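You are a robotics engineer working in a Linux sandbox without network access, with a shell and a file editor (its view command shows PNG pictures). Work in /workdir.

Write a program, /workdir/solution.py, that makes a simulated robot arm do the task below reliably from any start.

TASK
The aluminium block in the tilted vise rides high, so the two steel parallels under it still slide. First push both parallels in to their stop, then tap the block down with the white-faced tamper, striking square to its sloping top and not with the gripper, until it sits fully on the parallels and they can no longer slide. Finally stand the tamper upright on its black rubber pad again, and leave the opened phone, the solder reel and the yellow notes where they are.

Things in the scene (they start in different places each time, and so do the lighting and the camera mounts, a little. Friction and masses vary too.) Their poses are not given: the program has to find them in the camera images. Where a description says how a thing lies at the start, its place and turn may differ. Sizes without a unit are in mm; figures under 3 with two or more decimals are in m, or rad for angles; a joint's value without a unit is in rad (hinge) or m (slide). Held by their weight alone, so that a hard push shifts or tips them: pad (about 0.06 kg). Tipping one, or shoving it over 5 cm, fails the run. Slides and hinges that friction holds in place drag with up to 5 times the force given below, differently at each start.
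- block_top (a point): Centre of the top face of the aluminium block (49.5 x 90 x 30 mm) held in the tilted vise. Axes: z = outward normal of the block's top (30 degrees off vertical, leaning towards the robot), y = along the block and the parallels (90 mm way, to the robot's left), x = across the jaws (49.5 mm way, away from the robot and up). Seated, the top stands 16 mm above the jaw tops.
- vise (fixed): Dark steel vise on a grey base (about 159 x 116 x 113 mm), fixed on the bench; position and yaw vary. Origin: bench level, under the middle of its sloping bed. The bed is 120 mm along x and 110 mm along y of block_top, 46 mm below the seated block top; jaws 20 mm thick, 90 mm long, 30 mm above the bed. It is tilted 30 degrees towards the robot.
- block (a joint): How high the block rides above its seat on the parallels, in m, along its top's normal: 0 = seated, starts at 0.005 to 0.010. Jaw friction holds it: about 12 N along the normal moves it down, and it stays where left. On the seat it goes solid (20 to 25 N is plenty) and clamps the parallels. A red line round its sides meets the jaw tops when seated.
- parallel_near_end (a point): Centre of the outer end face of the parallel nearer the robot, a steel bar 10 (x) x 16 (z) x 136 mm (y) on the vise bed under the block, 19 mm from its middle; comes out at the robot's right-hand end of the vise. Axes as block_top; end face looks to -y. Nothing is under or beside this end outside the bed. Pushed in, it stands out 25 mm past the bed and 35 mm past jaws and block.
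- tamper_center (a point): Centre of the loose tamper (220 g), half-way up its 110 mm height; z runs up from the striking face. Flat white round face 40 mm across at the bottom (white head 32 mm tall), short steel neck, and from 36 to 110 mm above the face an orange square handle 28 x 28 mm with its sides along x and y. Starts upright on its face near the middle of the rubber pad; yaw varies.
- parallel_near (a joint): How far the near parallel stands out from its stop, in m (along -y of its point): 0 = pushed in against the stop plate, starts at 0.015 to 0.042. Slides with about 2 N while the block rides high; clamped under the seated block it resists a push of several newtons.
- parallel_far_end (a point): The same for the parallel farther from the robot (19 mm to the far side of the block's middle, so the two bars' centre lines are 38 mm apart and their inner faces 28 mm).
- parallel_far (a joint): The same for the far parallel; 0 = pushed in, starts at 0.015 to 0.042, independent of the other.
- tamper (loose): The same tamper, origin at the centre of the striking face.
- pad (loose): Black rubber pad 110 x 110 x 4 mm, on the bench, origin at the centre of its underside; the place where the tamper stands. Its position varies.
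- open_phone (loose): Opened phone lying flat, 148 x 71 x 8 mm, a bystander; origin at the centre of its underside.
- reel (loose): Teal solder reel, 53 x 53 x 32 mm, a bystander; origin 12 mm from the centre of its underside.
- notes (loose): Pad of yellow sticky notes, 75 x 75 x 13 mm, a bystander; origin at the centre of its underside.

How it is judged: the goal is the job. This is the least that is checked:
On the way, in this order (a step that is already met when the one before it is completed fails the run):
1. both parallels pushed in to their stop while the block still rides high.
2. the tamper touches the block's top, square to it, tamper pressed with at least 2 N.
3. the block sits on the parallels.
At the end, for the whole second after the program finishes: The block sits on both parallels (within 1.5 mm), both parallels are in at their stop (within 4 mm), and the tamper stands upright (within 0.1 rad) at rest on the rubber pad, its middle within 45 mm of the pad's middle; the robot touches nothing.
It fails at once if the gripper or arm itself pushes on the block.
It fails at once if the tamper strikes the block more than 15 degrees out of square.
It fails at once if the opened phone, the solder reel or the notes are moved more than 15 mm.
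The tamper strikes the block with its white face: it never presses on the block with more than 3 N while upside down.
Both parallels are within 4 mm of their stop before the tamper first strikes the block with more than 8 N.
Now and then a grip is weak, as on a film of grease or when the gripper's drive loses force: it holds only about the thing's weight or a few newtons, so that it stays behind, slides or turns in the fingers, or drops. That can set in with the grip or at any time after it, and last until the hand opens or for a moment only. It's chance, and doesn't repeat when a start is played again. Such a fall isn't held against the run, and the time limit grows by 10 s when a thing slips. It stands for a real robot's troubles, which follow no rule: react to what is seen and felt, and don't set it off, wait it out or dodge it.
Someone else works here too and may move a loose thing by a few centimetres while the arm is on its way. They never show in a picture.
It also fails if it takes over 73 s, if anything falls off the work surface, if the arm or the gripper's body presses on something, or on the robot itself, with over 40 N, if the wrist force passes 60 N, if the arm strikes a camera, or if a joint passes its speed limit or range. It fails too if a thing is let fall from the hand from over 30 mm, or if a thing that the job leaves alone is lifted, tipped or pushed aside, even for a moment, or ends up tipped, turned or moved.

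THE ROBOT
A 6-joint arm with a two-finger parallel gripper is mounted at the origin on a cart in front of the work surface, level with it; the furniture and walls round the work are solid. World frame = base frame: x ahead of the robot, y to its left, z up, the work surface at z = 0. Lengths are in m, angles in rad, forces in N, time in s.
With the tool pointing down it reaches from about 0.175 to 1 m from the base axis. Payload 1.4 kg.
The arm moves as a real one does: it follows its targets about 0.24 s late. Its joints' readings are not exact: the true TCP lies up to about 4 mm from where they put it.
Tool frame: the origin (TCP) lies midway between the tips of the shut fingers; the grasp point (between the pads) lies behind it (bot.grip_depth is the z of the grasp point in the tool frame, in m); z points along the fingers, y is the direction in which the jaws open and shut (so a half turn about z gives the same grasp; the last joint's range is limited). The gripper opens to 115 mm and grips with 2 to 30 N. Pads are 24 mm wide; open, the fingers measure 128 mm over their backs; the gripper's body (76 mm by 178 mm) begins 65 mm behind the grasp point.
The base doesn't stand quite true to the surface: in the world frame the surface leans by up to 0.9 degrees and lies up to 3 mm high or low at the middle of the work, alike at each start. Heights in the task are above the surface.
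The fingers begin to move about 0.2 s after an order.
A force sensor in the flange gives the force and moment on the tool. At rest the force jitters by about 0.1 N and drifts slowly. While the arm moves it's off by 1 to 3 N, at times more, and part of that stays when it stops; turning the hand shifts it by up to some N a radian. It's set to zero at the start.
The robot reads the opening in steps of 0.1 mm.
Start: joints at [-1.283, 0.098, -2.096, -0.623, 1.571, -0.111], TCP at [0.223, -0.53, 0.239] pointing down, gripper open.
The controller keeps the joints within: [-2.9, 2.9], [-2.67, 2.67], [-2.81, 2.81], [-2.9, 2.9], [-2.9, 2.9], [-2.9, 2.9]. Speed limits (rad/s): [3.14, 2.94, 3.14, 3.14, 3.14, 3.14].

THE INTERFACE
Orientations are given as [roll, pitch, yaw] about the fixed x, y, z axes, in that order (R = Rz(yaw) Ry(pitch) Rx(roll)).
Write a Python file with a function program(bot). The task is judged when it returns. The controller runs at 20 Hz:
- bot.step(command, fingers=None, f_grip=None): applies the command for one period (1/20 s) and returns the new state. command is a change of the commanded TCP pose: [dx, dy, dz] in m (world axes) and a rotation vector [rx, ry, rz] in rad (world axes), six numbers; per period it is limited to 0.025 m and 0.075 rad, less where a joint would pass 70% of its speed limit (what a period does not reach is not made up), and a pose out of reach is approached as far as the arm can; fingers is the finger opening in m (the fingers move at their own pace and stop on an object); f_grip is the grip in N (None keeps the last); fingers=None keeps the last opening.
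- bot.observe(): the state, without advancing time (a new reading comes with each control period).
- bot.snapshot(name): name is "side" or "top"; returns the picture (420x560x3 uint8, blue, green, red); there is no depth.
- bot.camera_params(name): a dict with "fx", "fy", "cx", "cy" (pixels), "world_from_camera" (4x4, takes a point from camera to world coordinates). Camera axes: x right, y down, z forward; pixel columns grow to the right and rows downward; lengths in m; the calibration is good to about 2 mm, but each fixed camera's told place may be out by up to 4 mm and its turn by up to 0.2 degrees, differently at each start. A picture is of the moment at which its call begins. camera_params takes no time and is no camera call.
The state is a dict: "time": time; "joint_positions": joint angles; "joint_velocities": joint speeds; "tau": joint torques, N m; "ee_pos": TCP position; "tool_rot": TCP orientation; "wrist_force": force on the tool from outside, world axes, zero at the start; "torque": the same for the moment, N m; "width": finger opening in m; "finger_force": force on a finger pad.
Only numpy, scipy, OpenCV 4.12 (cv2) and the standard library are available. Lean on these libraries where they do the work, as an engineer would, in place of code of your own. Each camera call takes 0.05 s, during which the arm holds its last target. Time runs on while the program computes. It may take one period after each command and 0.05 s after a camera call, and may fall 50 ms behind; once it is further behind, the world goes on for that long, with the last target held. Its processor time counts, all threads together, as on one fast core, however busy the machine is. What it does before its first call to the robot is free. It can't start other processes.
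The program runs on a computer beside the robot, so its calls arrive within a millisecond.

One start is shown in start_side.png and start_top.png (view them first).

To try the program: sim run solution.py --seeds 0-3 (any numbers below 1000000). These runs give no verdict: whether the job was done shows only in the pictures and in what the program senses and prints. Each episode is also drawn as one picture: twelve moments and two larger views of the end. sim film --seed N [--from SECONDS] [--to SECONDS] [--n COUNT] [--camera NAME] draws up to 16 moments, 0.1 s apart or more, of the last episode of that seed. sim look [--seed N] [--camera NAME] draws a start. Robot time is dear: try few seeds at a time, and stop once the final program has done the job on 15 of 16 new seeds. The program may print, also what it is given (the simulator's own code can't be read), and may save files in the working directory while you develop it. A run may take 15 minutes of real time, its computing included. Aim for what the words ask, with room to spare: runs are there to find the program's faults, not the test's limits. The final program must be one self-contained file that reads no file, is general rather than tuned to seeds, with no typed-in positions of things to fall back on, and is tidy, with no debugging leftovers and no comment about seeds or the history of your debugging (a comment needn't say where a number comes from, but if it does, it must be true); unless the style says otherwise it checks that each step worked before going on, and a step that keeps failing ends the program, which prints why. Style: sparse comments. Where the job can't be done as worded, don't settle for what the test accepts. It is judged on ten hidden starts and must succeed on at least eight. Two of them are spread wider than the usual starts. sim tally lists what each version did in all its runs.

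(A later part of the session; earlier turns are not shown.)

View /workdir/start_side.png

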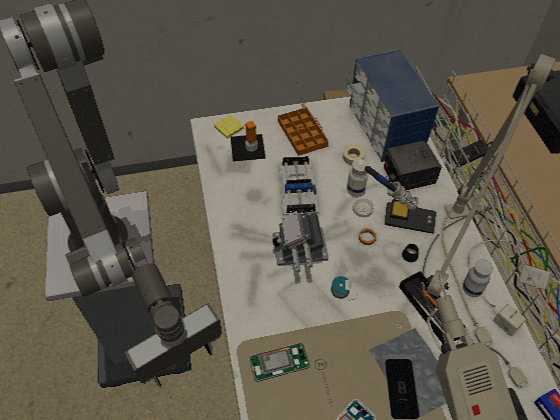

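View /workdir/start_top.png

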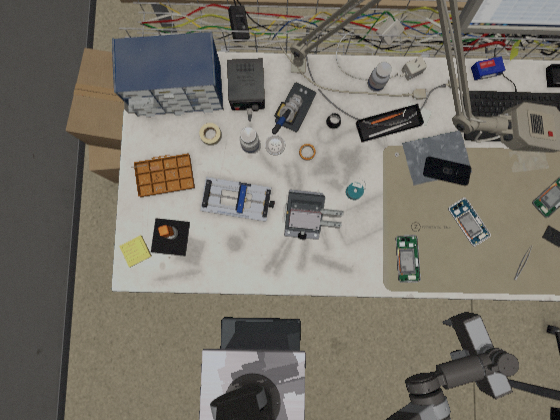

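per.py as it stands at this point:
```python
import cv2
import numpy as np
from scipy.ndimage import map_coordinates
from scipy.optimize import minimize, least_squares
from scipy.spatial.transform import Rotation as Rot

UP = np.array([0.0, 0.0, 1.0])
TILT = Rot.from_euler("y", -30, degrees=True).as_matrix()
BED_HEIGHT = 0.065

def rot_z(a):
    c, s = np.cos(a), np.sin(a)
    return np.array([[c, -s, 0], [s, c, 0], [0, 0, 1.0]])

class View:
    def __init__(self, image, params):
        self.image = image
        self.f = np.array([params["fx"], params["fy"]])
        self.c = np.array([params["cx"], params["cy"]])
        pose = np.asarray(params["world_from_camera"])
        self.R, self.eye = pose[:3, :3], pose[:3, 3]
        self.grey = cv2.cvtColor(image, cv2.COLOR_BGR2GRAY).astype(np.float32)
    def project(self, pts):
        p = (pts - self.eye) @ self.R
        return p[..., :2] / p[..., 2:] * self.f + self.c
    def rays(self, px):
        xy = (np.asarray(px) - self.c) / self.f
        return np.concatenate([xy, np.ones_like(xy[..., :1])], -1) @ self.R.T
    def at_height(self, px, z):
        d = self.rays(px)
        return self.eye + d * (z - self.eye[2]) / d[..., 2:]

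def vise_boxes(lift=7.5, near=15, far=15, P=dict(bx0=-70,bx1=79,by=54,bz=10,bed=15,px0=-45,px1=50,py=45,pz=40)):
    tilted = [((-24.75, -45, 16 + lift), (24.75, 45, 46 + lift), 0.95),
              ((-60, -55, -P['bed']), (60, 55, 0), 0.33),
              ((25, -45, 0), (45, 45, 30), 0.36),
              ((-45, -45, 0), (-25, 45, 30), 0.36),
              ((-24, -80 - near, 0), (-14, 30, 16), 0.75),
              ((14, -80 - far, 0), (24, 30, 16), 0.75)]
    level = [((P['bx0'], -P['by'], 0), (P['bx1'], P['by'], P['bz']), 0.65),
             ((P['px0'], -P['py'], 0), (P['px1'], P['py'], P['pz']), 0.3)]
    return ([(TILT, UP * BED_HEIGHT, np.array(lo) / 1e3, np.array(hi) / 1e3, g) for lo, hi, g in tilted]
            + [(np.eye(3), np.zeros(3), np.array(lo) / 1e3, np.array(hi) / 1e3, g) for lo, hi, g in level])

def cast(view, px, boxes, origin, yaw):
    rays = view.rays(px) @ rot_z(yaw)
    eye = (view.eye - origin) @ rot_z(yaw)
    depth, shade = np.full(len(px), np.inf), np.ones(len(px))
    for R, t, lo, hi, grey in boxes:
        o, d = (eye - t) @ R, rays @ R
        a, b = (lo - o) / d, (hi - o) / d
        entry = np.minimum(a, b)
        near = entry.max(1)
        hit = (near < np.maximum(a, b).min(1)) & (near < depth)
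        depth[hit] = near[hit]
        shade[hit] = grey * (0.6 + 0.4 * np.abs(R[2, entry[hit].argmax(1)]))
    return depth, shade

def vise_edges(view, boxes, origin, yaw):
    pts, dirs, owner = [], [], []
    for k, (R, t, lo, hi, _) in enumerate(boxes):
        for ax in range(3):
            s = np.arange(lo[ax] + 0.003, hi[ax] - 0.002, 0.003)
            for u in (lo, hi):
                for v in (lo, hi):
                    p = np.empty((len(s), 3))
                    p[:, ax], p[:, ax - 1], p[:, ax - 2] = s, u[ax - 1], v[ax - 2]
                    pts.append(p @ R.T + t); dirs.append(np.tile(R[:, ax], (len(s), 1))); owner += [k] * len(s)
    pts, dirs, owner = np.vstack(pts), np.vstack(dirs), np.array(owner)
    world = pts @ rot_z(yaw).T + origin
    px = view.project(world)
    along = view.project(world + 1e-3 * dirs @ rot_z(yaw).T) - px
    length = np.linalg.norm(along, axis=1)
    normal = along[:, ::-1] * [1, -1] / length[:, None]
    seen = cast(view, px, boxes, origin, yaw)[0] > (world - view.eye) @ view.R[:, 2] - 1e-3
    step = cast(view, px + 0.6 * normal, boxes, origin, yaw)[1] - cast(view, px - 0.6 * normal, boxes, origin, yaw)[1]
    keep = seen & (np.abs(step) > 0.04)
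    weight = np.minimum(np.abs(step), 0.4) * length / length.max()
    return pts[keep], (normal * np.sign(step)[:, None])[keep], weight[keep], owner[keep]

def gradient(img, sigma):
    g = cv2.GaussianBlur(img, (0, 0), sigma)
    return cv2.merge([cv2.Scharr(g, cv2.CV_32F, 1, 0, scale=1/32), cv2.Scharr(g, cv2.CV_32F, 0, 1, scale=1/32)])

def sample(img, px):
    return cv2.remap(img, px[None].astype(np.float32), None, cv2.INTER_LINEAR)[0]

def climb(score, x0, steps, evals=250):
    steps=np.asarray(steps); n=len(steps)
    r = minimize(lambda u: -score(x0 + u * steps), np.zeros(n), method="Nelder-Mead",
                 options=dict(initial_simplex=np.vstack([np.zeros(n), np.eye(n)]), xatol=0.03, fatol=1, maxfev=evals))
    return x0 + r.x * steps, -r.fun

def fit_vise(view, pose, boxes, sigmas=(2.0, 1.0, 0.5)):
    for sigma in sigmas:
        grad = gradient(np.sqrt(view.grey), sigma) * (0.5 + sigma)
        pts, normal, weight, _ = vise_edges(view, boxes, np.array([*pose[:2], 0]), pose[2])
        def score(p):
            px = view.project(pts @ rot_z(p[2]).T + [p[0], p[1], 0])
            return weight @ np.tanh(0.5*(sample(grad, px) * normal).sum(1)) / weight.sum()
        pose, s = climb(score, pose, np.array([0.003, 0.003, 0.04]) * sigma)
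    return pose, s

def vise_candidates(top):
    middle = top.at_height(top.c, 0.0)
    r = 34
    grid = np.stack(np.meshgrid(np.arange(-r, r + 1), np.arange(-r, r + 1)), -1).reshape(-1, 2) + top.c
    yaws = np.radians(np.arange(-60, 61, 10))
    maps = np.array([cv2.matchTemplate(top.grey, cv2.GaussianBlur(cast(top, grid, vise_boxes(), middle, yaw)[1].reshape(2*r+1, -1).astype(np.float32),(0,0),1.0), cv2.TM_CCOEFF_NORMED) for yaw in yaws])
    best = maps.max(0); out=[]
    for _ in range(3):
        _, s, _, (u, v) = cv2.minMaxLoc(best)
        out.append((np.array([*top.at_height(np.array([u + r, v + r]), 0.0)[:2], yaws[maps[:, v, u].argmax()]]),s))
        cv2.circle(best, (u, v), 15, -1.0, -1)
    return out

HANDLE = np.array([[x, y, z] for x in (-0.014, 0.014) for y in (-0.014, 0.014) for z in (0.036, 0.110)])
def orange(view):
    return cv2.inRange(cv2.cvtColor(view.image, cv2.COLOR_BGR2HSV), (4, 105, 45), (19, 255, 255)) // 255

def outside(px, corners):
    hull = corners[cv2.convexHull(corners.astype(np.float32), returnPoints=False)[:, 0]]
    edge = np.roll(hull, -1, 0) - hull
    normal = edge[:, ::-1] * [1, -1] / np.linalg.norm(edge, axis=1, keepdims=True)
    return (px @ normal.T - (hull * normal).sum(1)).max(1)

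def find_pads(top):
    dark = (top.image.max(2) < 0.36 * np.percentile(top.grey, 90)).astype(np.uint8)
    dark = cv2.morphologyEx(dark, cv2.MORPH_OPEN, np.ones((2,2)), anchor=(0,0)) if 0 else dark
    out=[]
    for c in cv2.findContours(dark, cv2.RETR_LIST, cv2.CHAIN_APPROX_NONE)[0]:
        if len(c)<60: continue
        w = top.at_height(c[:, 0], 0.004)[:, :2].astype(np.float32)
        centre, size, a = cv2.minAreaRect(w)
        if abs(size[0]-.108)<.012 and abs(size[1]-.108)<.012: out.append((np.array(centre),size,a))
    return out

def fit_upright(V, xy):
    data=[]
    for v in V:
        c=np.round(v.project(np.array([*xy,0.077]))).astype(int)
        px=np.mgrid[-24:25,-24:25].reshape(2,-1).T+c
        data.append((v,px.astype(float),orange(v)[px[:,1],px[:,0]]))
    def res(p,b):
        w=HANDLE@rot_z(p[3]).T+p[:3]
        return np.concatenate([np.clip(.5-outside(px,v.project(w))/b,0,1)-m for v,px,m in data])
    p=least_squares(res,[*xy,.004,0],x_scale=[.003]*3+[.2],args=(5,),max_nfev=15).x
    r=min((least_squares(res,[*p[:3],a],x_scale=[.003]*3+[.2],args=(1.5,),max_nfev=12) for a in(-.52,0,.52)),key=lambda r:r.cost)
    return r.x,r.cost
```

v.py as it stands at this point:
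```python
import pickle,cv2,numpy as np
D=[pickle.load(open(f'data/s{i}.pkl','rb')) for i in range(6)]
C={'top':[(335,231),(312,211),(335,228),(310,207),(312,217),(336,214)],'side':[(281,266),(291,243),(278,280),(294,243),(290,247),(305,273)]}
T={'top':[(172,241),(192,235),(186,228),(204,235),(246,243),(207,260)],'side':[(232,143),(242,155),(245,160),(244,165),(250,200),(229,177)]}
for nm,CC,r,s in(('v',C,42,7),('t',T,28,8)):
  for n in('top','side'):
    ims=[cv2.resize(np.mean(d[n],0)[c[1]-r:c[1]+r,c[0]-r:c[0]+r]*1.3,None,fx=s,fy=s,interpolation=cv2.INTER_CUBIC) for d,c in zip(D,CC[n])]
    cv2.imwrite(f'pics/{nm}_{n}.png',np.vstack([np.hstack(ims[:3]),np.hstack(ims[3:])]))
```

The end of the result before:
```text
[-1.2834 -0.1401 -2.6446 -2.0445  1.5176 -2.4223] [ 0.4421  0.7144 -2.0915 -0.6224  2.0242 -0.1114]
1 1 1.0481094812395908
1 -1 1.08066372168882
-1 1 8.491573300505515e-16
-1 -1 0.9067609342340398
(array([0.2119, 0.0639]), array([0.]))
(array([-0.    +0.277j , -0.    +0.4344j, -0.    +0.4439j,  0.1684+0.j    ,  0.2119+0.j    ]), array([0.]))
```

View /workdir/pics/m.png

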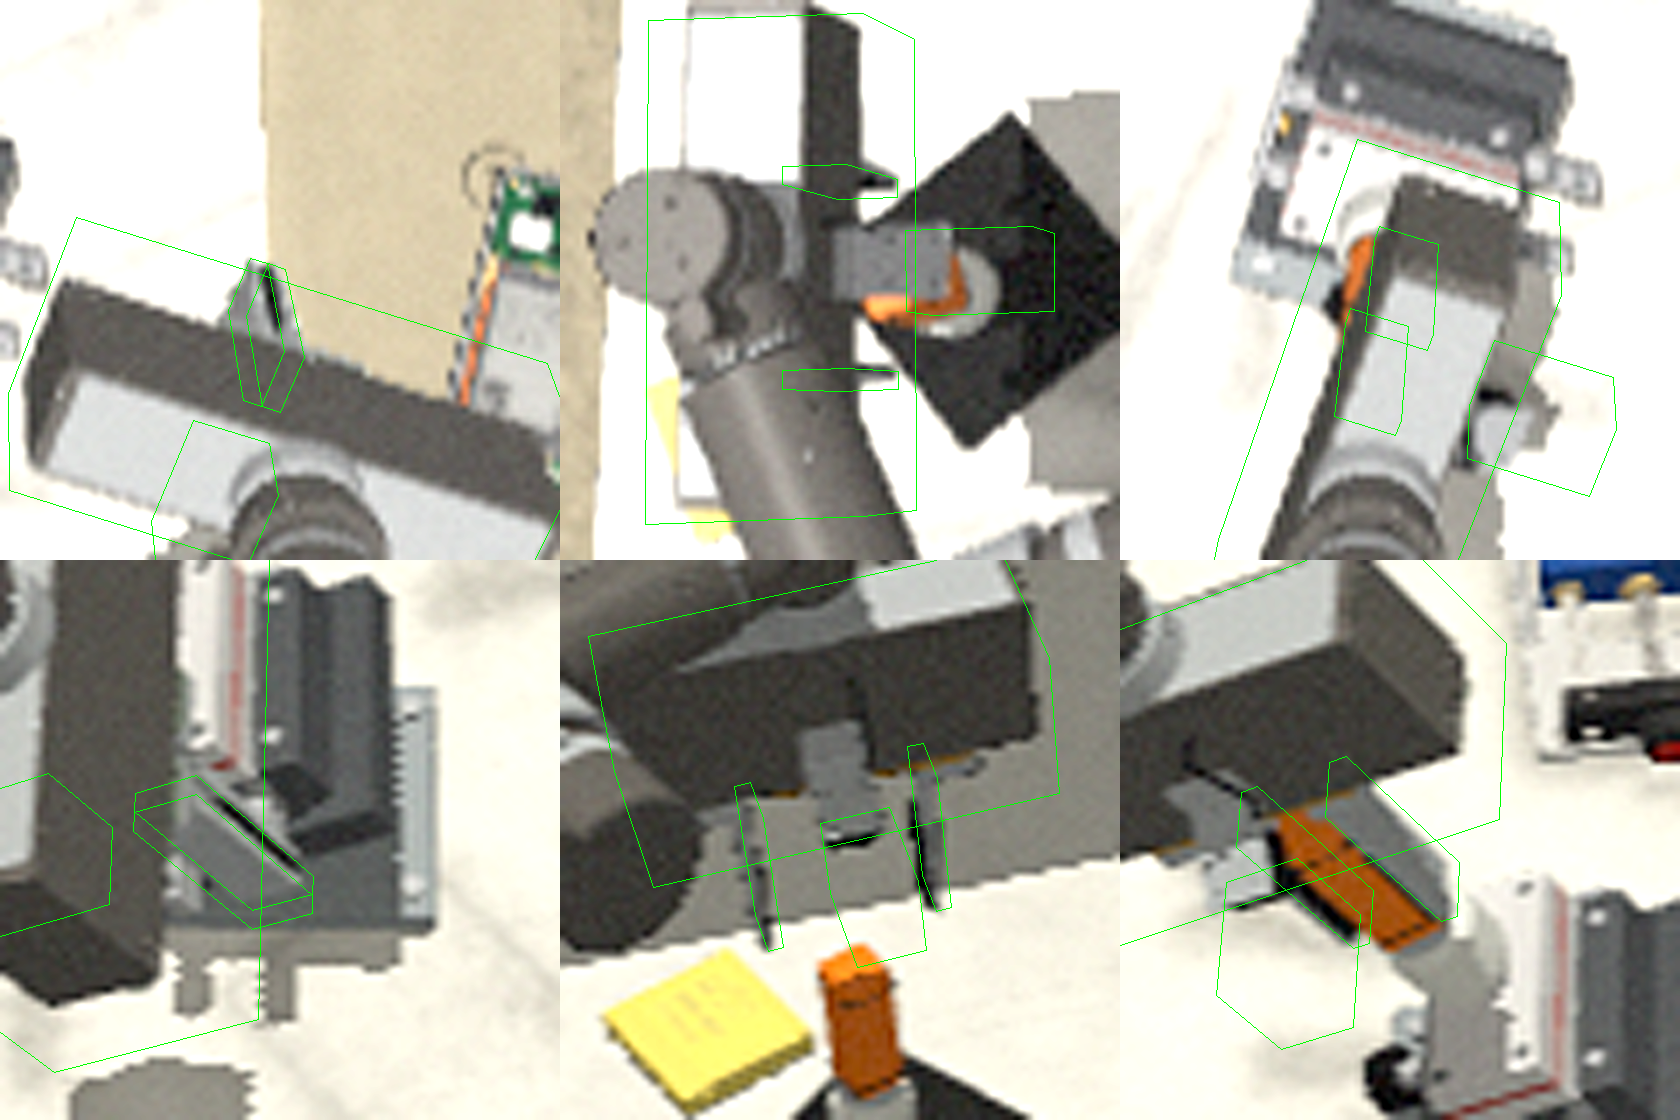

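```bash
cd /workdir; cat > solution.py <<'E'
"""Push the parallels home, tap the block down on to them, stand the tamper on its pad."""
from functools import cached_property
from itertools import product

import cv2
import numpy as np
from numpy.linalg import inv, norm
from scipy.optimize import least_squares, minimize
from scipy.spatial.transform import Rotation as Rot

cv2.setNumThreads(1)


class Failure(Exception):
    """The job cannot go on."""


class Setback(Exception):
    """A step with the tamper went wrong and can be tried again."""


# ---------------------------------------------------------------- geometry

def frame(p=(0, 0, 0), rotvec=(0, 0, 0)):
    T = np.eye(4)
    T[:3, :3], T[:3, 3] = cv2.Rodrigues(np.array(rotvec, float))[0], p
    return T


def shift(x=0.0, y=0.0, z=0.0):
    return frame((x, y, z))


def turn(x=0.0, y=0.0, z=0.0):
    return frame(rotvec=(x, y, z))


def apply(T, points):
    return points @ T[:3, :3].T + T[:3, 3]


def corners(lo_mm, hi_mm):
    return np.array(list(product(*zip(lo_mm, hi_mm)))) / 1e3


def wrap(angle):
    return (angle + np.pi) % (2 * np.pi) - np.pi


DT = 0.05
UP = np.array([0.0, 0.0, 1.0])
FLIP = turn(x=np.pi)

BED = frame((0, 0, 0.065), (0, -np.pi / 6, 0))  # middle of the sloping bed in the vise's frame
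SEAT = 0.046                                    # seated block top above the bed
BAR_X = {"near": -0.019, "far": 0.019}
BAR_HOME = -0.089                               # TCP y with the shut fingers on a bar at its stop

PAD_SIDE, PAD_TOP = 0.110, 0.004
HANDLE = corners((-14, -14, 36), (14, 14, 110))
HANDLE_MIDDLE = 0.073
HAND = [corners((-22, -89, -152), (22, 89, -84)), corners((-58, -17, -115), (-20, 17, -74))]

GRIP_FORCE, OPENING = 30.0, 0.075
CARRY_HEIGHT = 0.155                            # the tamper's face clears the vise
CLEAR_YAW = -1.7                                # the side camera sees between the fingers

TOOL_LENGTH, WRIST_LENGTH, WRIST_OFFSET = 0.2119, 0.1684, 0.0639
SHOULDER_HEIGHT, UPPER_ARM, FOREARM = 0.277, 0.4344, 0.4439
JOINT_RANGE = np.array([2.9, 2.67, 2.81, 2.9, 2.9, 2.9])


def arm_posture(tool):
    """Joint angles, and the points flange, wrist, forearm end and elbow, for a tool pose."""
    wrist = tool[:3, 3] - TOOL_LENGTH * tool[:3, 2]
    q1 = np.arctan2(wrist[1], wrist[0]) - np.arcsin(min(1, WRIST_OFFSET / norm(wrist[:2])))
    pitch, roll, spin = Rot.from_matrix((turn(z=-q1) @ tool @ FLIP)[:3, :3]).as_euler("YXZ")
    x = apply(turn(z=-q1), wrist)[0] - WRIST_LENGTH * np.cos(pitch)
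    z = wrist[2] + WRIST_LENGTH * np.sin(pitch) - SHOULDER_HEIGHT
    bend = np.arccos(np.clip((x * x + z * z - UPPER_ARM**2 - FOREARM**2) / (2 * UPPER_ARM * FOREARM), -1, 1))
    q2 = np.arctan2(x, z) - np.arctan2(FOREARM * np.sin(bend), UPPER_ARM + FOREARM * np.cos(bend))
    joints = np.array([q1, q2, -bend, np.pi / 2 - q2 - bend + pitch, np.pi / 2 + roll, -spin])
    links = apply(frame((0, 0, SHOULDER_HEIGHT), (0, 0, q1)),
                  np.array([[x, 0.03, z], [UPPER_ARM * np.sin(q2), 0, UPPER_ARM * np.cos(q2)]]))
    return joints, np.vstack([tool[:3, 3] - 0.15 * tool[:3, 2], wrist, links])


def finger_corners(width):
    half = width * 500
    return [corners((-13, side * half, -84), (13, side * (half + 9), 0)) for side in (-1, 1)]


def vise_boxes(lift_mm=7.5, bars_mm=15):
    """The vise as (frame, low corner, high corner, brightness) boxes; the block comes first."""
    parts = [(BED, (-24.75, -45, 16 + lift_mm), (24.75, 45, 46 + lift_mm), 0.95),
             (BED, (-60, -55, -15), (60, 55, 0), 0.33),
             (BED, (25, -45, 0), (45, 45, 30), 0.36),
             (BED, (-45, -45, 0), (-25, 45, 30), 0.36),
             (BED, (-24, -80 - bars_mm, 0), (-14, 30, 16), 0.75),
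             (BED, (14, -80 - bars_mm, 0), (24, 30, 16), 0.75),
             (np.eye(4), (-70, -54, 0), (79, 54, 10), 0.65),
             (np.eye(4), (-45, -45, 0), (50, 45, 40), 0.3)]
    return [(T, np.array(lo) / 1e3, np.array(hi) / 1e3, grey) for T, lo, hi, grey in parts]


def clearance(points, vise):
    """Distance of each point from the bench and the vise."""
    gaps = [points[:, 2]]
    for T, lo, hi, _ in vise_boxes(10, 0):
        local = apply(inv(vise @ T), points)
        gaps.append(norm(local - np.clip(local, lo, hi), axis=1))
    return np.min(gaps, axis=0)


# ------------------------------------------------------------------ vision

class View:
    """One picture with its camera model and the arm's pose when it was taken."""

    def __init__(self, image, params, tool, width):
        self.image, self.tool, self.width = image, tool, width
        self.focal = np.array([params["fx"], params["fy"]])
        self.centre = np.array([params["cx"], params["cy"]])
        pose = np.array(params["world_from_camera"], float)
        self.R, self.eye = pose[:3, :3], pose[:3, 3]
        self.grey = cv2.cvtColor(image, cv2.COLOR_BGR2GRAY).astype(np.float32)
        self.clutter = np.zeros(self.grey.shape, bool)

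    def project(self, points):
        p = (points - self.eye) @ self.R
        return p[..., :2] / p[..., 2:] * self.focal + self.centre

    def rays(self, px):
        xy = (px - self.centre) / self.focal
        return np.concatenate([xy, np.ones_like(xy[..., :1])], -1) @ self.R.T

    def at_height(self, px, z):
        ray = self.rays(px)
        return self.eye + ray * (z - self.eye[2]) / ray[..., 2:]

    def silhouette(self, solids):
        mask = np.zeros(self.grey.shape, np.uint8)
        for points in solids:
            cv2.fillConvexPoly(mask, cv2.convexHull(np.round(self.project(points)).astype(np.int32)), 1)
        return mask

    @cached_property
    def orange(self):
        hsv = cv2.cvtColor(self.image, cv2.COLOR_BGR2HSV)
        return (cv2.inRange(hsv, (4, 110, 45), (19, 255, 255)) > 0) & ~self.clutter

    @cached_property
    def robot(self):
        mask = self.silhouette(apply(self.tool, part) for part in HAND + finger_corners(self.width))
        links = np.round(self.project(arm_posture(self.tool)[1])).astype(np.int32)
        return cv2.polylines(mask, [links[1:]], False, 1, 34) > 0


def sample(image, px):
    px = np.asarray(px, np.float32)
    values = cv2.remap(image.astype(np.float32, copy=False), px.reshape(-1, px.shape[-2], 2), None, cv2.INTER_LINEAR)
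    return values.reshape(px.shape[:-1] + image.shape[2:])


def grid(xs, ys, z):
    return np.stack(np.meshgrid(xs, ys, [z]), -1)[:, :, 0]


def render(view, px, boxes, vise):
    """Depth and shade of the box model along the rays through px."""
    rays = view.rays(px)
    depth, shade = np.full(len(px), np.inf), np.ones(len(px))
    for T, lo, hi, grey in boxes:
        eye, d = apply(inv(vise @ T), view.eye), rays @ (vise @ T)[:3, :3] + 1e-12
        a, b = (lo - eye) / d, (hi - eye) / d
        entry = np.minimum(a, b)
        near = entry.max(1)
        hit = (near < np.maximum(a, b).min(1)) & (near < depth)
        depth[hit] = near[hit]
        shade[hit] = grey * (0.6 + 0.4 * np.abs(T[2, entry[hit].argmax(1)]))
    return depth, shade


def visible_edges(view, boxes, vise):
    """Points on the model's visible edges, their dark-to-light image normals, and weights."""
    points, ahead = [], []
    for (T, lo, hi, _), axis in product(boxes, range(3)):
        run = np.arange(lo[axis] + 0.003, hi[axis] - 0.002, 0.003)
        for u, v in product((lo, hi), repeat=2):
            p = np.empty((len(run), 3))
            p[:, axis], p[:, axis - 1], p[:, axis - 2] = run, u[axis - 1], v[axis - 2]
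            points.append(apply(T, p))
            ahead.append(points[-1] + 1e-3 * T[:3, axis])
    points = np.vstack(points)
    world = apply(vise, points)
    px = view.project(world)
    along = view.project(apply(vise, np.vstack(ahead))) - px
    length = norm(along, axis=1)
    normal = along[:, ::-1] * [1, -1] / length[:, None]
    seen = render(view, px, boxes, vise)[0] > (world - view.eye) @ view.R[:, 2] - 1e-3
    step = render(view, px + 0.6 * normal, boxes, vise)[1] - render(view, px - 0.6 * normal, boxes, vise)[1]
    keep = seen & (np.abs(step) > 0.04)
    weight = (np.minimum(np.abs(step), 0.4) * length)[keep]
    return points[keep], (normal * np.sign(step)[:, None])[keep], weight / weight.sum()


def on_bench(x, y, yaw):
    return frame((x, y, 0), (0, 0, yaw))


def fit_vise(view, guess):
    """Refine (x, y, yaw) by laying the model's edges on the picture's; returns it with its score."""
    for blur in (2.0, 1.0, 0.5):
        smooth = cv2.GaussianBlur(np.sqrt(view.grey), (0, 0), blur) * (0.5 + blur) / 64
        slope = cv2.merge([cv2.Scharr(smooth, -1, 1, 0), cv2.Scharr(smooth, -1, 0, 1)])
        points, normal, weight = visible_edges(view, vise_boxes(), on_bench(*guess))

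        def cost(p):
            px = view.project(apply(on_bench(*p), points))
            return -weight @ np.tanh((sample(slope, px) * normal).sum(1))

        simplex = guess + np.vstack([np.zeros(3), np.diag([0.003, 0.003, 0.04]) * blur])
        best = minimize(cost, guess, method="Nelder-Mead", options=dict(initial_simplex=simplex, xatol=3e-4))
        guess = best.x
    return guess, -best.fun


def find_vise(top, side):
    """(x, y, yaw) of the vise as each of the two cameras sees it."""
    r = 34
    middle = top.at_height(top.centre, 0.0)
    window = grid(np.arange(-r, r + 1), np.arange(-r, r + 1), 0)[..., :2].reshape(-1, 2) + top.centre
    yaws = np.radians(np.arange(-60, 61, 10))
    matches = []
    for yaw in yaws:
        model = render(top, window, vise_boxes(), on_bench(*middle[:2], yaw))[1].reshape(2 * r + 1, -1)
        model = cv2.GaussianBlur(model.astype(np.float32), (0, 0), 1.0)
        matches.append(cv2.matchTemplate(top.grey, model, cv2.TM_CCOEFF_NORMED))
    matches = np.array(matches)
    peaks, fits = matches.max(0), []
    for _ in range(3):
        u, v = cv2.minMaxLoc(peaks)[3]
        cv2.circle(peaks, (u, v), 15, -1.0, -1)
        guess = np.r_[top.at_height(np.array([u + r, v + r]), 0.0)[:2], yaws[matches[:, v, u].argmax()]]
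        from_top, top_score = fit_vise(top, guess)
        from_side, side_score = fit_vise(side, from_top)
        fits.append((top_score + side_score, from_top, from_side))
    score, from_top, from_side = max(fits, key=lambda fit: fit[0])
    if score < 0.5 or np.any(np.abs(from_top - from_side) > (0.02, 0.02, 0.1)):
        raise Failure("the vise is not to be seen")
    return from_top, from_side


def find_pad(views, around, radius):
    """Middle of the dark square on the bench within radius of a point, or None."""
    cell, half = 0.003, 24
    span = np.arange(-radius - half * cell, radius + half * cell, cell)
    bench = grid(around[0] + span, around[1] + span, PAD_TOP)
    light, seen = 0.0, 1e-3
    for view in views:
        px = view.project(bench)
        tone = np.clip(np.log(view.image.max(2) / np.percentile(view.grey[::4, ::4], 90) + 1e-3), -1.5, -0.7)
        free = sample(~view.robot, px)
        light, seen = light + free * sample((tone + 1.1) / 0.4, px), seen + free
    light = (light / seen).astype(np.float32)
    patch = grid(*[np.arange(-half, half + 1) * cell] * 2, 0)
    scores = []
    for yaw in np.radians(np.arange(0, 90, 6)):
        out = np.abs(apply(turn(z=yaw), patch)).max(-1) - PAD_SIDE / 2
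        outer, inner = (out > 0) & (out < 0.009), (out <= 0) & (out > -0.012)
        scores.append(cv2.filter2D(light, -1, (outer / outer.sum() - inner / inner.sum()) / 2))
    _, score, _, (u, v) = cv2.minMaxLoc(np.max(scores, axis=0)[half:-half, half:-half])
    return bench[v + half, u + half] if score > 0.45 else None


def coverage(px, outline, softness):
    """How much of each pixel the convex hull of outline covers."""
    hull = outline[cv2.convexHull(outline.astype(np.float32), returnPoints=False)[:, 0]]
    edge = np.roll(hull, -1, 0) - hull
    normal = edge[:, ::-1] * [1, -1] / norm(edge, axis=1, keepdims=True)
    outside = (normal @ px.T - (hull * normal).sum(1)[:, None]).max(0)
    return np.clip(0.5 - outside / softness, 0, 1)


def fit_tamper(views, guess, freedom, split=0.004):
    """Fit the handle's outline to the orange pixels; returns the pose and the overlap (0 to 1).

    freedom is the expected error along and about the tamper's axes, split that between the cameras.
    """
    spread = np.r_[freedom, split, split]
    free = spread > 0
    middle, handle = guess @ shift(z=HANDLE_MIDDLE), HANDLE - HANDLE_MIDDLE * UP
    patches = []
    for view, sign in zip(views, (1, -1)):
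        near = cv2.dilate(view.silhouette([apply(guess, HANDLE)]), np.ones((17, 17))) > 0
        rows, cols = np.nonzero(near & (view.orange | ~(view.robot | view.clutter)))
        patches.append((view, sign, np.c_[cols, rows].astype(float)))
    orange = np.concatenate([view.orange[tuple(px.astype(int).T[::-1])] for view, _, px in patches])

    def model(u, softness):
        p = np.zeros(8)
        p[free] = u * spread[free]
        pose = middle @ frame(p[:3], p[3:6])
        points, gap = apply(pose, handle), np.array([p[6], p[7], 0])
        return pose, np.concatenate([coverage(px, view.project(points + sign * gap), softness)
                                     for view, sign, px in patches])

    u = np.zeros(free.sum())
    for softness in (4.0, 1.4):
        u = least_squares(lambda u: np.r_[model(u, softness)[1] - orange, u], u, max_nfev=12, ftol=1e-3).x
    pose, covered = model(u, 0.5)
    overlap = np.minimum(covered, orange).sum() / max(np.maximum(covered, orange).sum(), 40)
    return pose @ shift(z=-HANDLE_MIDDLE), overlap


def find_standing(views, around, radius):
    """Best fit of an upright tamper within radius of a point, with its overlap."""
    span = np.arange(-radius, radius, 0.004)
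    spots = grid(around[0] + span, around[1] + span, PAD_TOP)
    votes = 0
    for view in views:
        orange = cv2.blur(view.orange.astype(np.float32), (9, 9))
        votes += sum(sample(orange, view.project(spots + z * UP)) for z in (0.04, 0.073, 0.106))
    spot = spots[np.unravel_index(votes.argmax(), votes.shape)]
    fits = [fit_tamper(views, frame(spot, yaw * UP), (0.02, 0.02, 0, 0, 0, 2)) for yaw in (-0.52, 0, 0.52)]
    return max(fits, key=lambda fit: fit[1])


def find_fallen(views, backdrops):
    """Best fit of a tamper lying anyhow, with its overlap."""
    blobs = []
    for view in views:
        solid = cv2.morphologyEx(view.orange.astype(np.uint8), cv2.MORPH_OPEN, np.ones((3, 3)))
        count, labels, stats, _ = cv2.connectedComponentsWithStats(solid)
        blobs.append([np.argwhere(labels == k)[:, ::-1] for k in range(1, count) if 40 < stats[k, 4] < 700])
    top, side = views
    fits = [(None, 0.0)]
    for a, b in product(*blobs):
        rays = np.c_[top.rays(a.mean(0)), -side.rays(b.mean(0))]
        depths, miss = np.linalg.lstsq(rays, side.eye - top.eye, rcond=None)[:2]
        middle = top.eye + depths[0] * rays[:, 0]
        if miss.sum() > 0.02**2 or not -0.02 < middle[2] < 0.2:
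            continue
        length = np.linalg.eigh(np.cov(top.at_height(a, middle[2])[:, :2].T))[1][:, 1]
        for slope, roll in product((-0.6, 0, 0.6), (0, np.pi / 4)):
            guess = frame(middle, np.arctan2(length[1], length[0]) * UP) @ turn(y=np.pi / 2 + slope) @ turn(z=roll)
            fits.append(fit_tamper(views, guess @ shift(z=-HANDLE_MIDDLE), (0.02, 0.02, 0.02, 1, 1, 0.3), 0.001))
    pose, overlap = max(fits, key=lambda fit: fit[1])
    if pose is None:
        return pose, overlap

    # The handle's ends look alike; the head is at the end where the pictures have changed.
    def change(candidate):
        head, total = apply(candidate, corners((-15, -15, 2), (15, 15, 30))), 0.0
        for view, before in zip(views, backdrops):
            area = (view.silhouette([head]) > 0) & ~view.orange
            total += np.minimum(cv2.absdiff(view.image, before.image).max(2)[area], 20).sum()
        return total

    return max((pose, pose @ shift(z=2 * HANDLE_MIDDLE) @ FLIP), key=change), overlap


# ------------------------------------------------------------------ motion

class Arm:
    def __init__(self, bot):
        self.bot = bot
        self.state = bot.observe()
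        self.target = self.pose
        self.carrying = False

    @property
    def pose(self):
        return frame(self.state["ee_pos"], Rot.from_euler("xyz", self.state["tool_rot"]).as_rotvec())

    @property
    def position(self):
        return np.array(self.state["ee_pos"])

    @property
    def force(self):
        return np.array(self.state["wrist_force"])

    @property
    def width(self):
        return self.state["width"]

    def step(self, target=None, **hand):
        target = self.target if target is None else target
        spin = Rot.from_matrix(target[:3, :3] @ self.target[:3, :3].T).as_rotvec()
        self.state = self.bot.step(np.r_[target[:3, 3] - self.target[:3, 3], spin], **hand)
        self.target = target
        if self.carrying and self.width < 0.02:
            self.carrying = False
            raise Setback("the tamper left the fingers")

    def rest(self, seconds=0.45):
        """Hold still; returns the force reading at the end."""
        readings = []
        for _ in range(round(seconds / DT)):
            self.step()
            readings.append(self.force)
        return np.mean(readings[-3:], axis=0)

    def path(self, goal, speed):
        """Eased straight path whose turn keeps to the last joint's range."""
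        ends = []
        for T in (self.target, goal):
            angles = Rot.from_matrix((T @ FLIP)[:3, :3]).as_euler("YXZ")
            joints = arm_posture(T)[0]
            heading = joints[0] - joints[5]
            ends.append(np.r_[T[:3, 3], angles[:2], heading + wrap(angles[2] - heading)])
        change = ends[1] - ends[0]
        distance = norm(change[:3])
        steps = int(max(distance / speed, norm(change[3:]) / 0.85, 1.5 * np.sqrt(distance)) / DT) + 1
        for k in range(1, steps + 1):
            p = ends[0] + change * (1 - np.cos(np.pi * k / steps)) / 2
            yield frame(p[:3], Rot.from_euler("YXZ", p[3:]).as_rotvec()) @ FLIP

    def move(self, goal, speed=0.28):
        for target in self.path(goal, speed):
            self.step(target)

    def move_warily(self, goal, speed, limit=9.0):
        """Move without turning; backs off and returns False if something is in the way."""
        zero, way = self.force, goal[:3, 3] - self.target[:3, 3]
        for target in list(self.path(goal, speed)) + [goal] * 7:
            self.step(target)
            if norm(self.force - zero) > limit:
                self.jump(self.position - 0.008 * way / norm(way))
                self.rest()
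                return False
        return True

    def jump(self, position):
        """Bring the target to a position as fast as the controller takes it."""
        while norm(gap := position - self.target[:3, 3]) > 1e-6:
            self.step(frame(gap * min(1, 0.022 / norm(gap))) @ self.target)

    def rise(self, height):
        if height > self.target[2, 3]:
            self.move(shift(z=height - self.target[2, 3]) @ self.target)

    def feel(self, direction, distance, speed, limit, zero):
        """Advance until resisted with limit; returns where that was, or None."""
        last = 0.0
        for _ in range(int(distance / speed / DT)):
            self.step(frame(direction * speed * DT) @ self.target)
            push = (zero - self.force) @ direction
            if min(push, last) > limit or push > limit + 2:
                touch = self.position
                self.jump(touch)
                return touch
            last = push
        return None

    def fingers(self, opening):
        """Open or shut the fingers and wait until they stop."""
        self.step(fingers=opening, f_grip=GRIP_FORCE)
        self.rest(0.3)
        for _ in range(20):
            before = self.width
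            self.rest(0.1)
            if abs(self.width - before) < 3e-4:
                break


# --------------------------------------------------------------------- job

class Job:
    def __init__(self, bot):
        self.bot, self.arm = bot, Arm(bot)
        self.first_views = []
        self.vise = self.bed = self.pad = self.tamper = None
        self.hold = None  # the tamper's pose in the tool frame
        self.sunk, self.seated = 0.0, False

    def look(self):
        views = [View(self.bot.snapshot(name), self.bot.camera_params(name), self.arm.pose, self.arm.width)
                 for name in ("top", "side")]
        for view, first in zip(views, self.first_views):
            view.eye, view.clutter = first.eye, first.clutter
        return views

    def survey(self):
        top, side = views = self.look()
        from_top, from_side = find_vise(top, side)
        self.vise = on_bench(*(from_top + from_side) / 2)
        self.bed = self.vise @ BED
        # Share the cameras' disagreement about the vise between them.
        top.eye[:2] += (from_side - from_top)[:2] / 2
        side.eye[:2] -= (from_side - from_top)[:2] / 2
        self.pad = find_pad(views, self.vise[:3, 3], 0.7)
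        if self.pad is None:
            raise Failure("the rubber pad is not to be seen")
        self.tamper, overlap = find_standing(views, self.pad, 0.06)
        if overlap < 0.5:
            raise Failure("the tamper is not to be seen on its pad")
        for view in views:
            tamper = cv2.dilate(view.silhouette([apply(self.tamper, HANDLE)]), np.ones((7, 7))) > 0
            view.clutter = cv2.dilate((view.orange & ~tamper).astype(np.uint8), np.ones((3, 3))) > 0
        self.first_views = views

    def push_bar(self, x):
        """Push along one parallel until it is solid; returns the y reached on the bed, or None."""
        arm, along = self.arm, self.bed[:3, 1]
        start = self.bed @ shift(x, BAR_HOME - 0.056, -0.005) @ FLIP
        arm.move(start, 0.15)
        zero = arm.rest(0.35)
        touch = arm.feel(along, 0.046, 0.035, 15.0, zero)
        if touch is None:
            touch = arm.feel(along, 0.034, 0.016, 15.0, zero)
        arm.move(start, 0.15)
        return None if touch is None else apply(inv(self.bed), touch)[1]

    def push_parallels(self):
        self.arm.step(fingers=0.0, f_grip=GRIP_FORCE)
        self.arm.move(shift(z=0.08) @ self.bed @ shift(BAR_X["near"], BAR_HOME - 0.06) @ FLIP)
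        stops = {}
        for aside in (0.0, 0.006, -0.006):
            for name, x in BAR_X.items():
                if name not in stops:
                    y = self.push_bar(x + aside)
                    if y is not None and abs(y - BAR_HOME) < 0.011:
                        stops[name] = y
            if len(stops) == 2:
                # Both rest on one stop plate, so their ends must be level.
                if abs(stops["near"] - stops["far"]) < 0.0025:
                    self.arm.rise(0.18)
                    return
                stops = {}
            print("the parallels are not both home; pushing again")
        raise Failure("the parallels do not go in to their stop")

    def awkwardness(self, tool):
        """Cost of a hand pose; infinite if out of the joints' range or too near the bench or vise."""
        joints, links = arm_posture(tool)
        if np.any(np.abs(joints) > JOINT_RANGE - 0.1) or tool[2, 2] > 0.01:
            return np.inf
        body = np.vstack([HAND[0] * (1, k, 1) for k in (1, 0.6, 0.2)] + [HAND[1]])
        gaps = clearance(np.vstack([links, apply(tool, body)]), self.vise)
        room = min(gaps[:4].min() - 0.05, gaps[4:].min())
        if room < 0.008:
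            return np.inf
        lean = np.arccos(min(1, -tool[2, 2]))
        return 3 * lean**2 + 0.3 * abs(joints[0] - joints[5] - CLEAR_YAW) + 30 * max(0, 0.025 - room)

    def plan_standing(self, hold):
        """(cost, hand pose) of the best way to stand the tamper on the pad."""
        tools = [frame(self.pad, yaw * UP) @ inv(hold) for yaw in CLEAR_YAW + np.arange(12) * np.pi / 6]
        return min(((self.awkwardness(tool), tool) for tool in tools), key=lambda plan: plan[0])

    def plan_grasp(self):
        """Hand pose on the handle: from its end if possible, else slanted as little as will do."""
        plans = []
        for slant in np.radians((0, 30, -30, 45, -45, 60, -60, 75, -75, 90, -90)):
            grip = shift(z=0.07 if slant else 0.066) @ turn(y=slant) @ FLIP @ shift(z=-self.bot.grip_depth)
            tools = [self.tamper @ turn(z=k * np.pi / 2) @ grip for k in range(4)]
            cost, tool = min(((self.awkwardness(tool), tool) for tool in tools), key=lambda plan: plan[0])
            if slant == 0 and cost < 2:
                return tool
            if np.isfinite(cost):
                plans.append((cost + self.plan_standing(inv(grip))[0], tool))
        cost, tool = min(plans, key=lambda plan: plan[0], default=(np.inf, None))
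        if not np.isfinite(cost):
            raise Failure("the tamper lies where the hand cannot take it")
        return tool

    def locate_tamper(self):
        """Find the tamper, drawing the arm aside if it is in the cameras' way."""
        for aside in (None, 0.22, -0.22):
            if aside:
                self.arm.rise(0.2)
                self.arm.move(frame((*self.tamper[:2, 3] + (-0.04, aside), 0.24), CLEAR_YAW * UP) @ FLIP)
                self.arm.rest(0.3)
            views = self.look()
            pose, overlap = find_standing(views, self.tamper[:3, 3], 0.1)
            if overlap < 0.75:
                pose, overlap = find_fallen(views, self.first_views)
            if overlap > 0.65:
                self.tamper = pose
                if max(view.robot[view.silhouette([apply(pose, HANDLE)]) > 0].mean() for view in views) < 0.15:
                    return
        if overlap <= 0.65:
            raise Failure("the tamper is not to be seen")

    def still_there(self):
        pose, overlap = fit_tamper(self.look(), self.tamper, (0.02, 0.02, 0, 0, 0, 0.1), 0.002)
        return overlap > 0.6 and norm(pose[:3, 3] - self.tamper[:3, 3]) < 0.005

    def pick(self):
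        arm = self.arm
        arm.step(fingers=OPENING)
        for _ in range(4):
            self.locate_tamper()
            grasp = self.plan_grasp()
            hover = grasp @ shift(z=-0.085)
            over = shift(z=max(0, 0.17 - hover[2, 3])) @ hover
            arm.rise(0.17)
            arm.move(over)
            arm.move(hover)
            arm.rest(0.3)
            if self.still_there():
                break
            print("the tamper has been moved; looking again")
        else:
            raise Setback("the tamper is not where it was seen")
        if not arm.move_warily(grasp, 0.08):
            arm.move(hover)
            raise Setback("the hand met something on its way to the handle")
        arm.fingers(0.0)
        if not 0.025 < arm.width < 0.033:
            arm.fingers(OPENING)
            arm.move(hover)
            raise Setback("the fingers did not close flat on the handle")
        arm.carrying = True
        self.hold = inv(grasp) @ self.tamper
        arm.move(shift(z=0.02) @ arm.target, 0.06)
        arm.rest(0.35)
        self.check_hold(self.look())

    def measure_hold(self, views):
        """Update the tamper's pose in the hand if it has clearly changed; returns whether it has."""
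        tool = self.arm.pose
        freedom = (0.004, 0.004, 0.03, 0, 0.3, 0)
        pose, overlap = fit_tamper(views, tool @ self.hold, freedom, 0.002)
        if overlap < 0.7:
            pose, overlap = fit_tamper(views, pose, freedom, 0.002)
        change = inv(tool @ self.hold) @ pose
        slid = apply(change, HANDLE_MIDDLE * UP)[2] - HANDLE_MIDDLE
        moved = overlap > 0.5 and (abs(slid) > 0.009 or abs(change[0, 2]) > 0.16)
        if moved:
            self.hold = inv(tool) @ pose
        return moved

    def check_hold(self, views):
        if self.measure_hold(views):
            raise Setback("the tamper has slipped in the fingers")

    def carry(self, goal):
        """Take the tamper to a hand pose, high enough to pass over the vise."""
        def raised(tool):
            return shift(z=max(0, CARRY_HEIGHT - (tool @ self.hold)[2, 3])) @ tool

        if norm((goal @ self.hold - self.arm.target @ self.hold)[:2, 3]) > 0.06:
            self.arm.move(raised(self.arm.target))
            self.arm.move(raised(goal))
        self.arm.move(goal)

    def tap(self, level, depth, limit, zero):
        """One stroke to depth below a level along the block's normal; returns (level reached, peak force)."""
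        arm, normal = self.arm, self.bed[:3, 2]
        reached, peak = level, 0.0
        stroke = frame(normal * (level - depth - arm.target[:3, 3] @ normal)) @ arm.target
        for target in list(arm.path(stroke, 0.035)) + [stroke] * 8:
            arm.step(target)
            reached, peak = min(reached, arm.position @ normal), max(peak, (arm.force - zero) @ normal)
            if peak > limit:
                break
        arm.jump(arm.target[:3, 3] + normal * (reached + 0.002 - arm.target[:3, 3] @ normal))
        arm.rest(0.2)
        return reached, peak

    def seat_block(self):
        arm, normal = self.arm, self.bed[:3, 2]
        self.carry(self.bed @ shift(z=SEAT + 0.04) @ turn(z=-np.pi / 2) @ inv(self.hold))
        arm.rest(0.35)
        self.check_hold(self.look())
        arm.move(frame(-0.02 * normal) @ arm.target, 0.05)
        zero = arm.rest(0.3)
        touch = arm.feel(-normal, 0.035, 0.012, 3.0, zero)
        if touch is None:
            raise Setback("the tamper did not meet the block")
        level, depth, solid_force, solid_taps = touch @ normal, 0.004, 22.0, 0
        for _ in range(20):
            reached, peak = self.tap(level, depth, solid_force + 2, zero)
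            gain, level = level - reached, reached
            if gain > 0.0004:
                self.sunk, solid_taps = self.sunk + gain, 0
            elif peak < solid_force:
                depth += 0.0007
            elif self.sunk < 0.0035 and solid_force < 40:
                solid_force += 10
            else:
                solid_taps += 1
            if solid_taps == 2:
                break
        arm.move(frame(0.03 * normal) @ arm.target, 0.1)
        if solid_taps < 2 or self.sunk < 0.002:
            raise Setback("the block did not go down to a solid seat")
        self.seated = True

    def stand(self):
        """Stand the held tamper on the middle of the pad and draw the hand back."""
        arm = self.arm
        for _ in range(3):
            self.carry(shift(z=0.028) @ self.plan_standing(self.hold)[1])
            zero = arm.rest(0.35)
            views, before = self.look(), self.pad
            self.update_pad(views)
            if not self.measure_hold(views) and norm(self.pad - before) < 0.008:
                break
        arm.move_warily(shift(z=-0.016) @ arm.target, 0.04, 5.0)
        if arm.feel(-UP, 0.04, 0.012, 3.0, zero) is None:
            print("no firm contact with the pad")
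        arm.rest(0.15)
        self.release()

    def release(self):
        self.tamper = self.arm.pose @ self.hold
        self.arm.carrying = False
        self.arm.fingers(OPENING)
        self.arm.move(self.arm.target @ shift(z=-0.095), 0.15)

    def update_pad(self, views):
        pad = find_pad(views, self.pad, 0.09)
        if pad is not None:
            self.pad = pad

    def stands_on_pad(self):
        self.arm.rest(0.3)
        views = self.look()
        self.update_pad(views)
        pose, overlap = find_standing(views, self.pad, 0.07)
        return overlap > 0.65 and norm(pose[:2, 3] - self.pad[:2]) < 0.03

    def run(self):
        self.survey()
        self.push_parallels()
        for _ in range(8):
            try:
                if not self.arm.carrying:
                    self.pick()
                    # A slanted hold only serves to stand a fallen tamper up.
                    if not self.seated and self.hold[2, 2] < -0.99:
                        self.seat_block()
                self.stand()
            except Setback as setback:
                print(f"{setback}; trying again")
                if self.arm.carrying:
                    continue
                if self.arm.width < 0.02:
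                    self.release()
            if self.seated and self.stands_on_pad():
                return
        raise Failure("too many setbacks with the tamper")


def program(bot):
    try:
        Job(bot).run()
        print("done: parallels home, block seated, tamper on its pad")
    except Failure as failure:
        print(f"stopped: {failure}")
E
cat > dev_tail.py <<'E'

import pickle as _pk
np.set_printoptions(precision=4,suppress=True,linewidth=200)
_L={'log':[],'pics':[]}; _T=[0.]
def _w(owner,name,fmt):
    f=getattr(owner,name) if owner else globals()[name]
    def g(*a,**k):
        r=f(*a,**k); m=fmt(a,r)
        if m is not None: print('%5.1f %s %s'%(_T[0],name,m))
        return r
    setattr(owner,name,g) if owner else globals().__setitem__(name,g)
_yaw=lambda T:round(float(np.arctan2(T[1,0],T[0,0])),2)
_w(None,'find_vise',lambda a,r:r)
_w(None,'find_pad',lambda a,r:str(r))
_w(None,'find_standing',lambda a,r:'%s %s %.2f'%(r[0][:2,3],_yaw(r[0]),r[1]))
_w(None,'find_fallen',lambda a,r:'%s %.2f'%(None if r[0] is None else (r[0][:3,3],r[0][:3,2],r[0][2,:2]),r[1]))
def _ft(a,r):
    if len(a)>3 and a[3]==0.002:
        c=inv(a[1])@r[0]; return '%s turn %.2f ov %.2f'%(np.round((apply(c,HANDLE_MIDDLE*UP)-HANDLE_MIDDLE*UP)*1e3,1),c[0,2],r[1])
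_w(None,'fit_tamper',_ft)
_w(Job,'push_bar',lambda a,r:str(r and round(r*1e3,1)))
_taps=[]
_w(Job,'tap',lambda a,r:_taps.append('%.1f/%.0fN'%((r[0]-a[0].bed[:3,3]@a[0].bed[:3,2]-SEAT-a[0].hold[2,3])*1e3,r[1])))
_w(Job,'pick',lambda a,r:'w %.1f f %.1f'%(a[0].arm.width*1e3,a[0].arm.state['finger_force']))
_w(Job,'seat_block',lambda a,r:'sunk %.1f'%(a[0].sunk*1e3))
_w(Job,'release',lambda a,r:a[0].tamper[:3,3])
_w(Job,'look',lambda a,r:_L['pics'].append((_T[0],[(v.image,a[0].bot.camera_params(n),v.tool,v.width) for v,n in zip(r,('top','side'))])))
class _Bot:
    def __init__(s,b): s.b=b
    def __getattr__(s,n): return getattr(s.b,n)
    def step(s,*a,**k):
        r=s.b.step(*a,**k); _T[0]=r['time']; _L['log'].append((a[0],r)); return r
_program=program
def program(bot):
    name='r_%d'%(bot.camera_params('top')['world_from_camera'][0][3]*1e6); print(name)
    try: _program(_Bot(bot))
    finally:
        print('taps',' '.join(_taps)); _pk.dump(_L,open('/workdir/data/%s.pkl'%name,'wb'))
E
cat > t3.py <<'E'
exec(open('solution.py').read()+open('dev_tail.py').read())
import pickle,time
class B:
    grip_depth=-.0115
    def __init__(s,d): s.d=d
    def observe(s): return s.d['s']
    def snapshot(s,n): return s.d[n][0]
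    def camera_params(s,n): return s.d[n+'_p']
for i in range(6):
    d=pickle.load(open(f'data/s{i}.pkl','rb')); j=Job(B(d)); t=time.process_time(); j.survey(); print(time.process_time()-t,arm_posture(j.plan_grasp())[0])
print(arm_posture(j.arm.pose)[0],d['s']['joint_positions'])
for h in range(0,360,30):
    j.tamper=frame((.45,0,.02),np.radians(h)*UP)@turn(y=1.63); t=time.process_time()
    try:
        g=j.plan_grasp(); s=j.plan_standing(inv(g)@j.tamper)[1]; print(h,g[:3,2],arm_posture(g)[0][3:],s[:3,2],arm_posture(s)[0][3:],round(time.process_time()-t,2))
    except Failure as e: print(h,e)
E
python3 t3.py
```

```text
  0.0 find_vise (array([ 0.5129, -0.2054, -0.2969]), array([ 0.5084, -0.2029, -0.3005]))
  0.0 find_pad [0.4767 0.2778 0.004 ]
  0.0 find_standing [0.4704 0.2936] 0.09 0.86
0.7587843400000001 [ 0.4425  0.4454 -2.2407 -1.1152  1.5708  1.9221]
  0.0 find_vise (array([ 0.5403, -0.16  ,  0.2721]), array([ 0.5453, -0.167 ,  0.2653]))
  0.0 find_pad [0.4758 0.1955 0.004 ]
  0.0 find_standing [0.4854 0.1779] 1.23 0.88
0.75929311 [ 0.2273  0.3969 -2.3354 -1.1615  1.5708  2.1424]
  0.0 find_vise (array([ 0.4995, -0.215 , -0.2427]), array([ 0.4998, -0.2095, -0.2482]))
  0.0 find_pad [0.5107 0.2368 0.004 ]
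  0.0 find_standing [0.5179 0.234 ] 0.78 0.85
0.7266444999999999 [ 0.3117  0.4633 -2.2054 -1.098   1.5708  2.6758]
  0.0 find_vise (array([ 0.5683, -0.1377,  0.051 ]), array([ 0.5701, -0.1394,  0.0481]))
  0.0 find_pad [0.4812 0.1694 0.004 ]
  0.0 find_standing [0.5089 0.1869] -0.16 0.84
0.7337957589999999 [ 0.2339  0.4294 -2.272  -1.1305  1.5708  1.9598]
  0.0 find_vise (array([ 0.5592, -0.1546, -0.2543]), array([ 0.562 , -0.1579, -0.2616]))
  0.0 find_pad [0.4816 0.0317 0.004 ]
  0.0 find_standing [0.4923 0.0239] -0.18 0.85
0.7992744199999997 [-0.0815  0.3662 -2.3951 -1.1905  1.5708  1.6728]
  0.0 find_vise (array([ 0.5565, -0.2322, -0.1363]), array([ 0.5572, -0.2302, -0.124 ]))
  0.0 find_pad [0.4178 0.1608 0.004 ]
  0.0 find_standing [0.3983 0.1711] -0.16 0.84
0.6934674100000002 [ 0.2579  0.2914 -2.5398 -1.2604  1.5708  1.9872]
[-1.2834  0.0986 -2.097  -0.6223  1.5708 -0.1114] [-1.2834  0.0986 -2.0971 -0.6224  1.5708 -0.1114]
0 [-0.7477 -0.     -0.664 ] [-0.0362  1.4994 -0.0636] [-0.0911 -0.7012 -0.7071] [-0.5181  0.9541  2.3536] 0.03
30 [-0.4766 -0.2752 -0.8349] [-0.4869  1.3136  2.7311] [ 0.1116  0.8588 -0.5   ] [-1.5155  2.6147  1.4482] 0.05
60 [-0.2752 -0.4766 -0.8349] [-0.7448  1.1328  2.3514] [ 0.1116  0.8588 -0.5   ] [-1.5155  2.6147  1.4482] 0.05
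90 [-0.     -0.7477 -0.664 ] [-1.0015  0.7838  2.0421] [ 0.0911  0.7012 -0.7071] [-1.5579  2.356   1.5985] 0.05
120 [ 0.2752 -0.4766 -0.8349] [-1.9313  1.0131  1.2413] [ 0.1116  0.8588 -0.5   ] [-1.5155  2.6147  1.4482] 0.04
150 [ 0.4766 -0.2752 -0.8349] [-2.6102  1.2493  0.5297] [ 0.1116  0.8588 -0.5   ] [-1.5155  2.6147  1.4482] 0.03
180 [ 0.3155 -0.     -0.9489] [-2.3016  1.6345 -0.1929] [-0.3712  0.8918 -0.2588] [0.0408 2.5287 0.3909] 0.02
210 [ 0.6475  0.3739 -0.664 ] [-2.7135  2.3229  2.1609] [-0.0911 -0.7012 -0.7071] [-0.5181  0.9541  2.3536] 0.04
240 [ 0.3739  0.6475 -0.664 ] [-1.517   2.4027  1.3453] [-0.0911 -0.7012 -0.7071] [-0.5181  0.9541  2.3536] 0.04
270 [-0.      0.5504 -0.8349] [-0.9844  2.0709  0.9772] [ 0.3328 -0.7995 -0.5   ] [-0.9689  0.561   1.9766] 0.03
300 [-0.2752  0.4766 -0.8349] [-0.6208  1.9113  0.5675] [ 0.3328 -0.7995 -0.5   ] [-0.9689  0.561   1.9766] 0.03
330 [-0.6475  0.3739 -0.664 ] [-0.0844  1.7607  0.1715] [-0.0911 -0.7012 -0.7071] [-0.5181  0.9541  2.3536] 0.02
```

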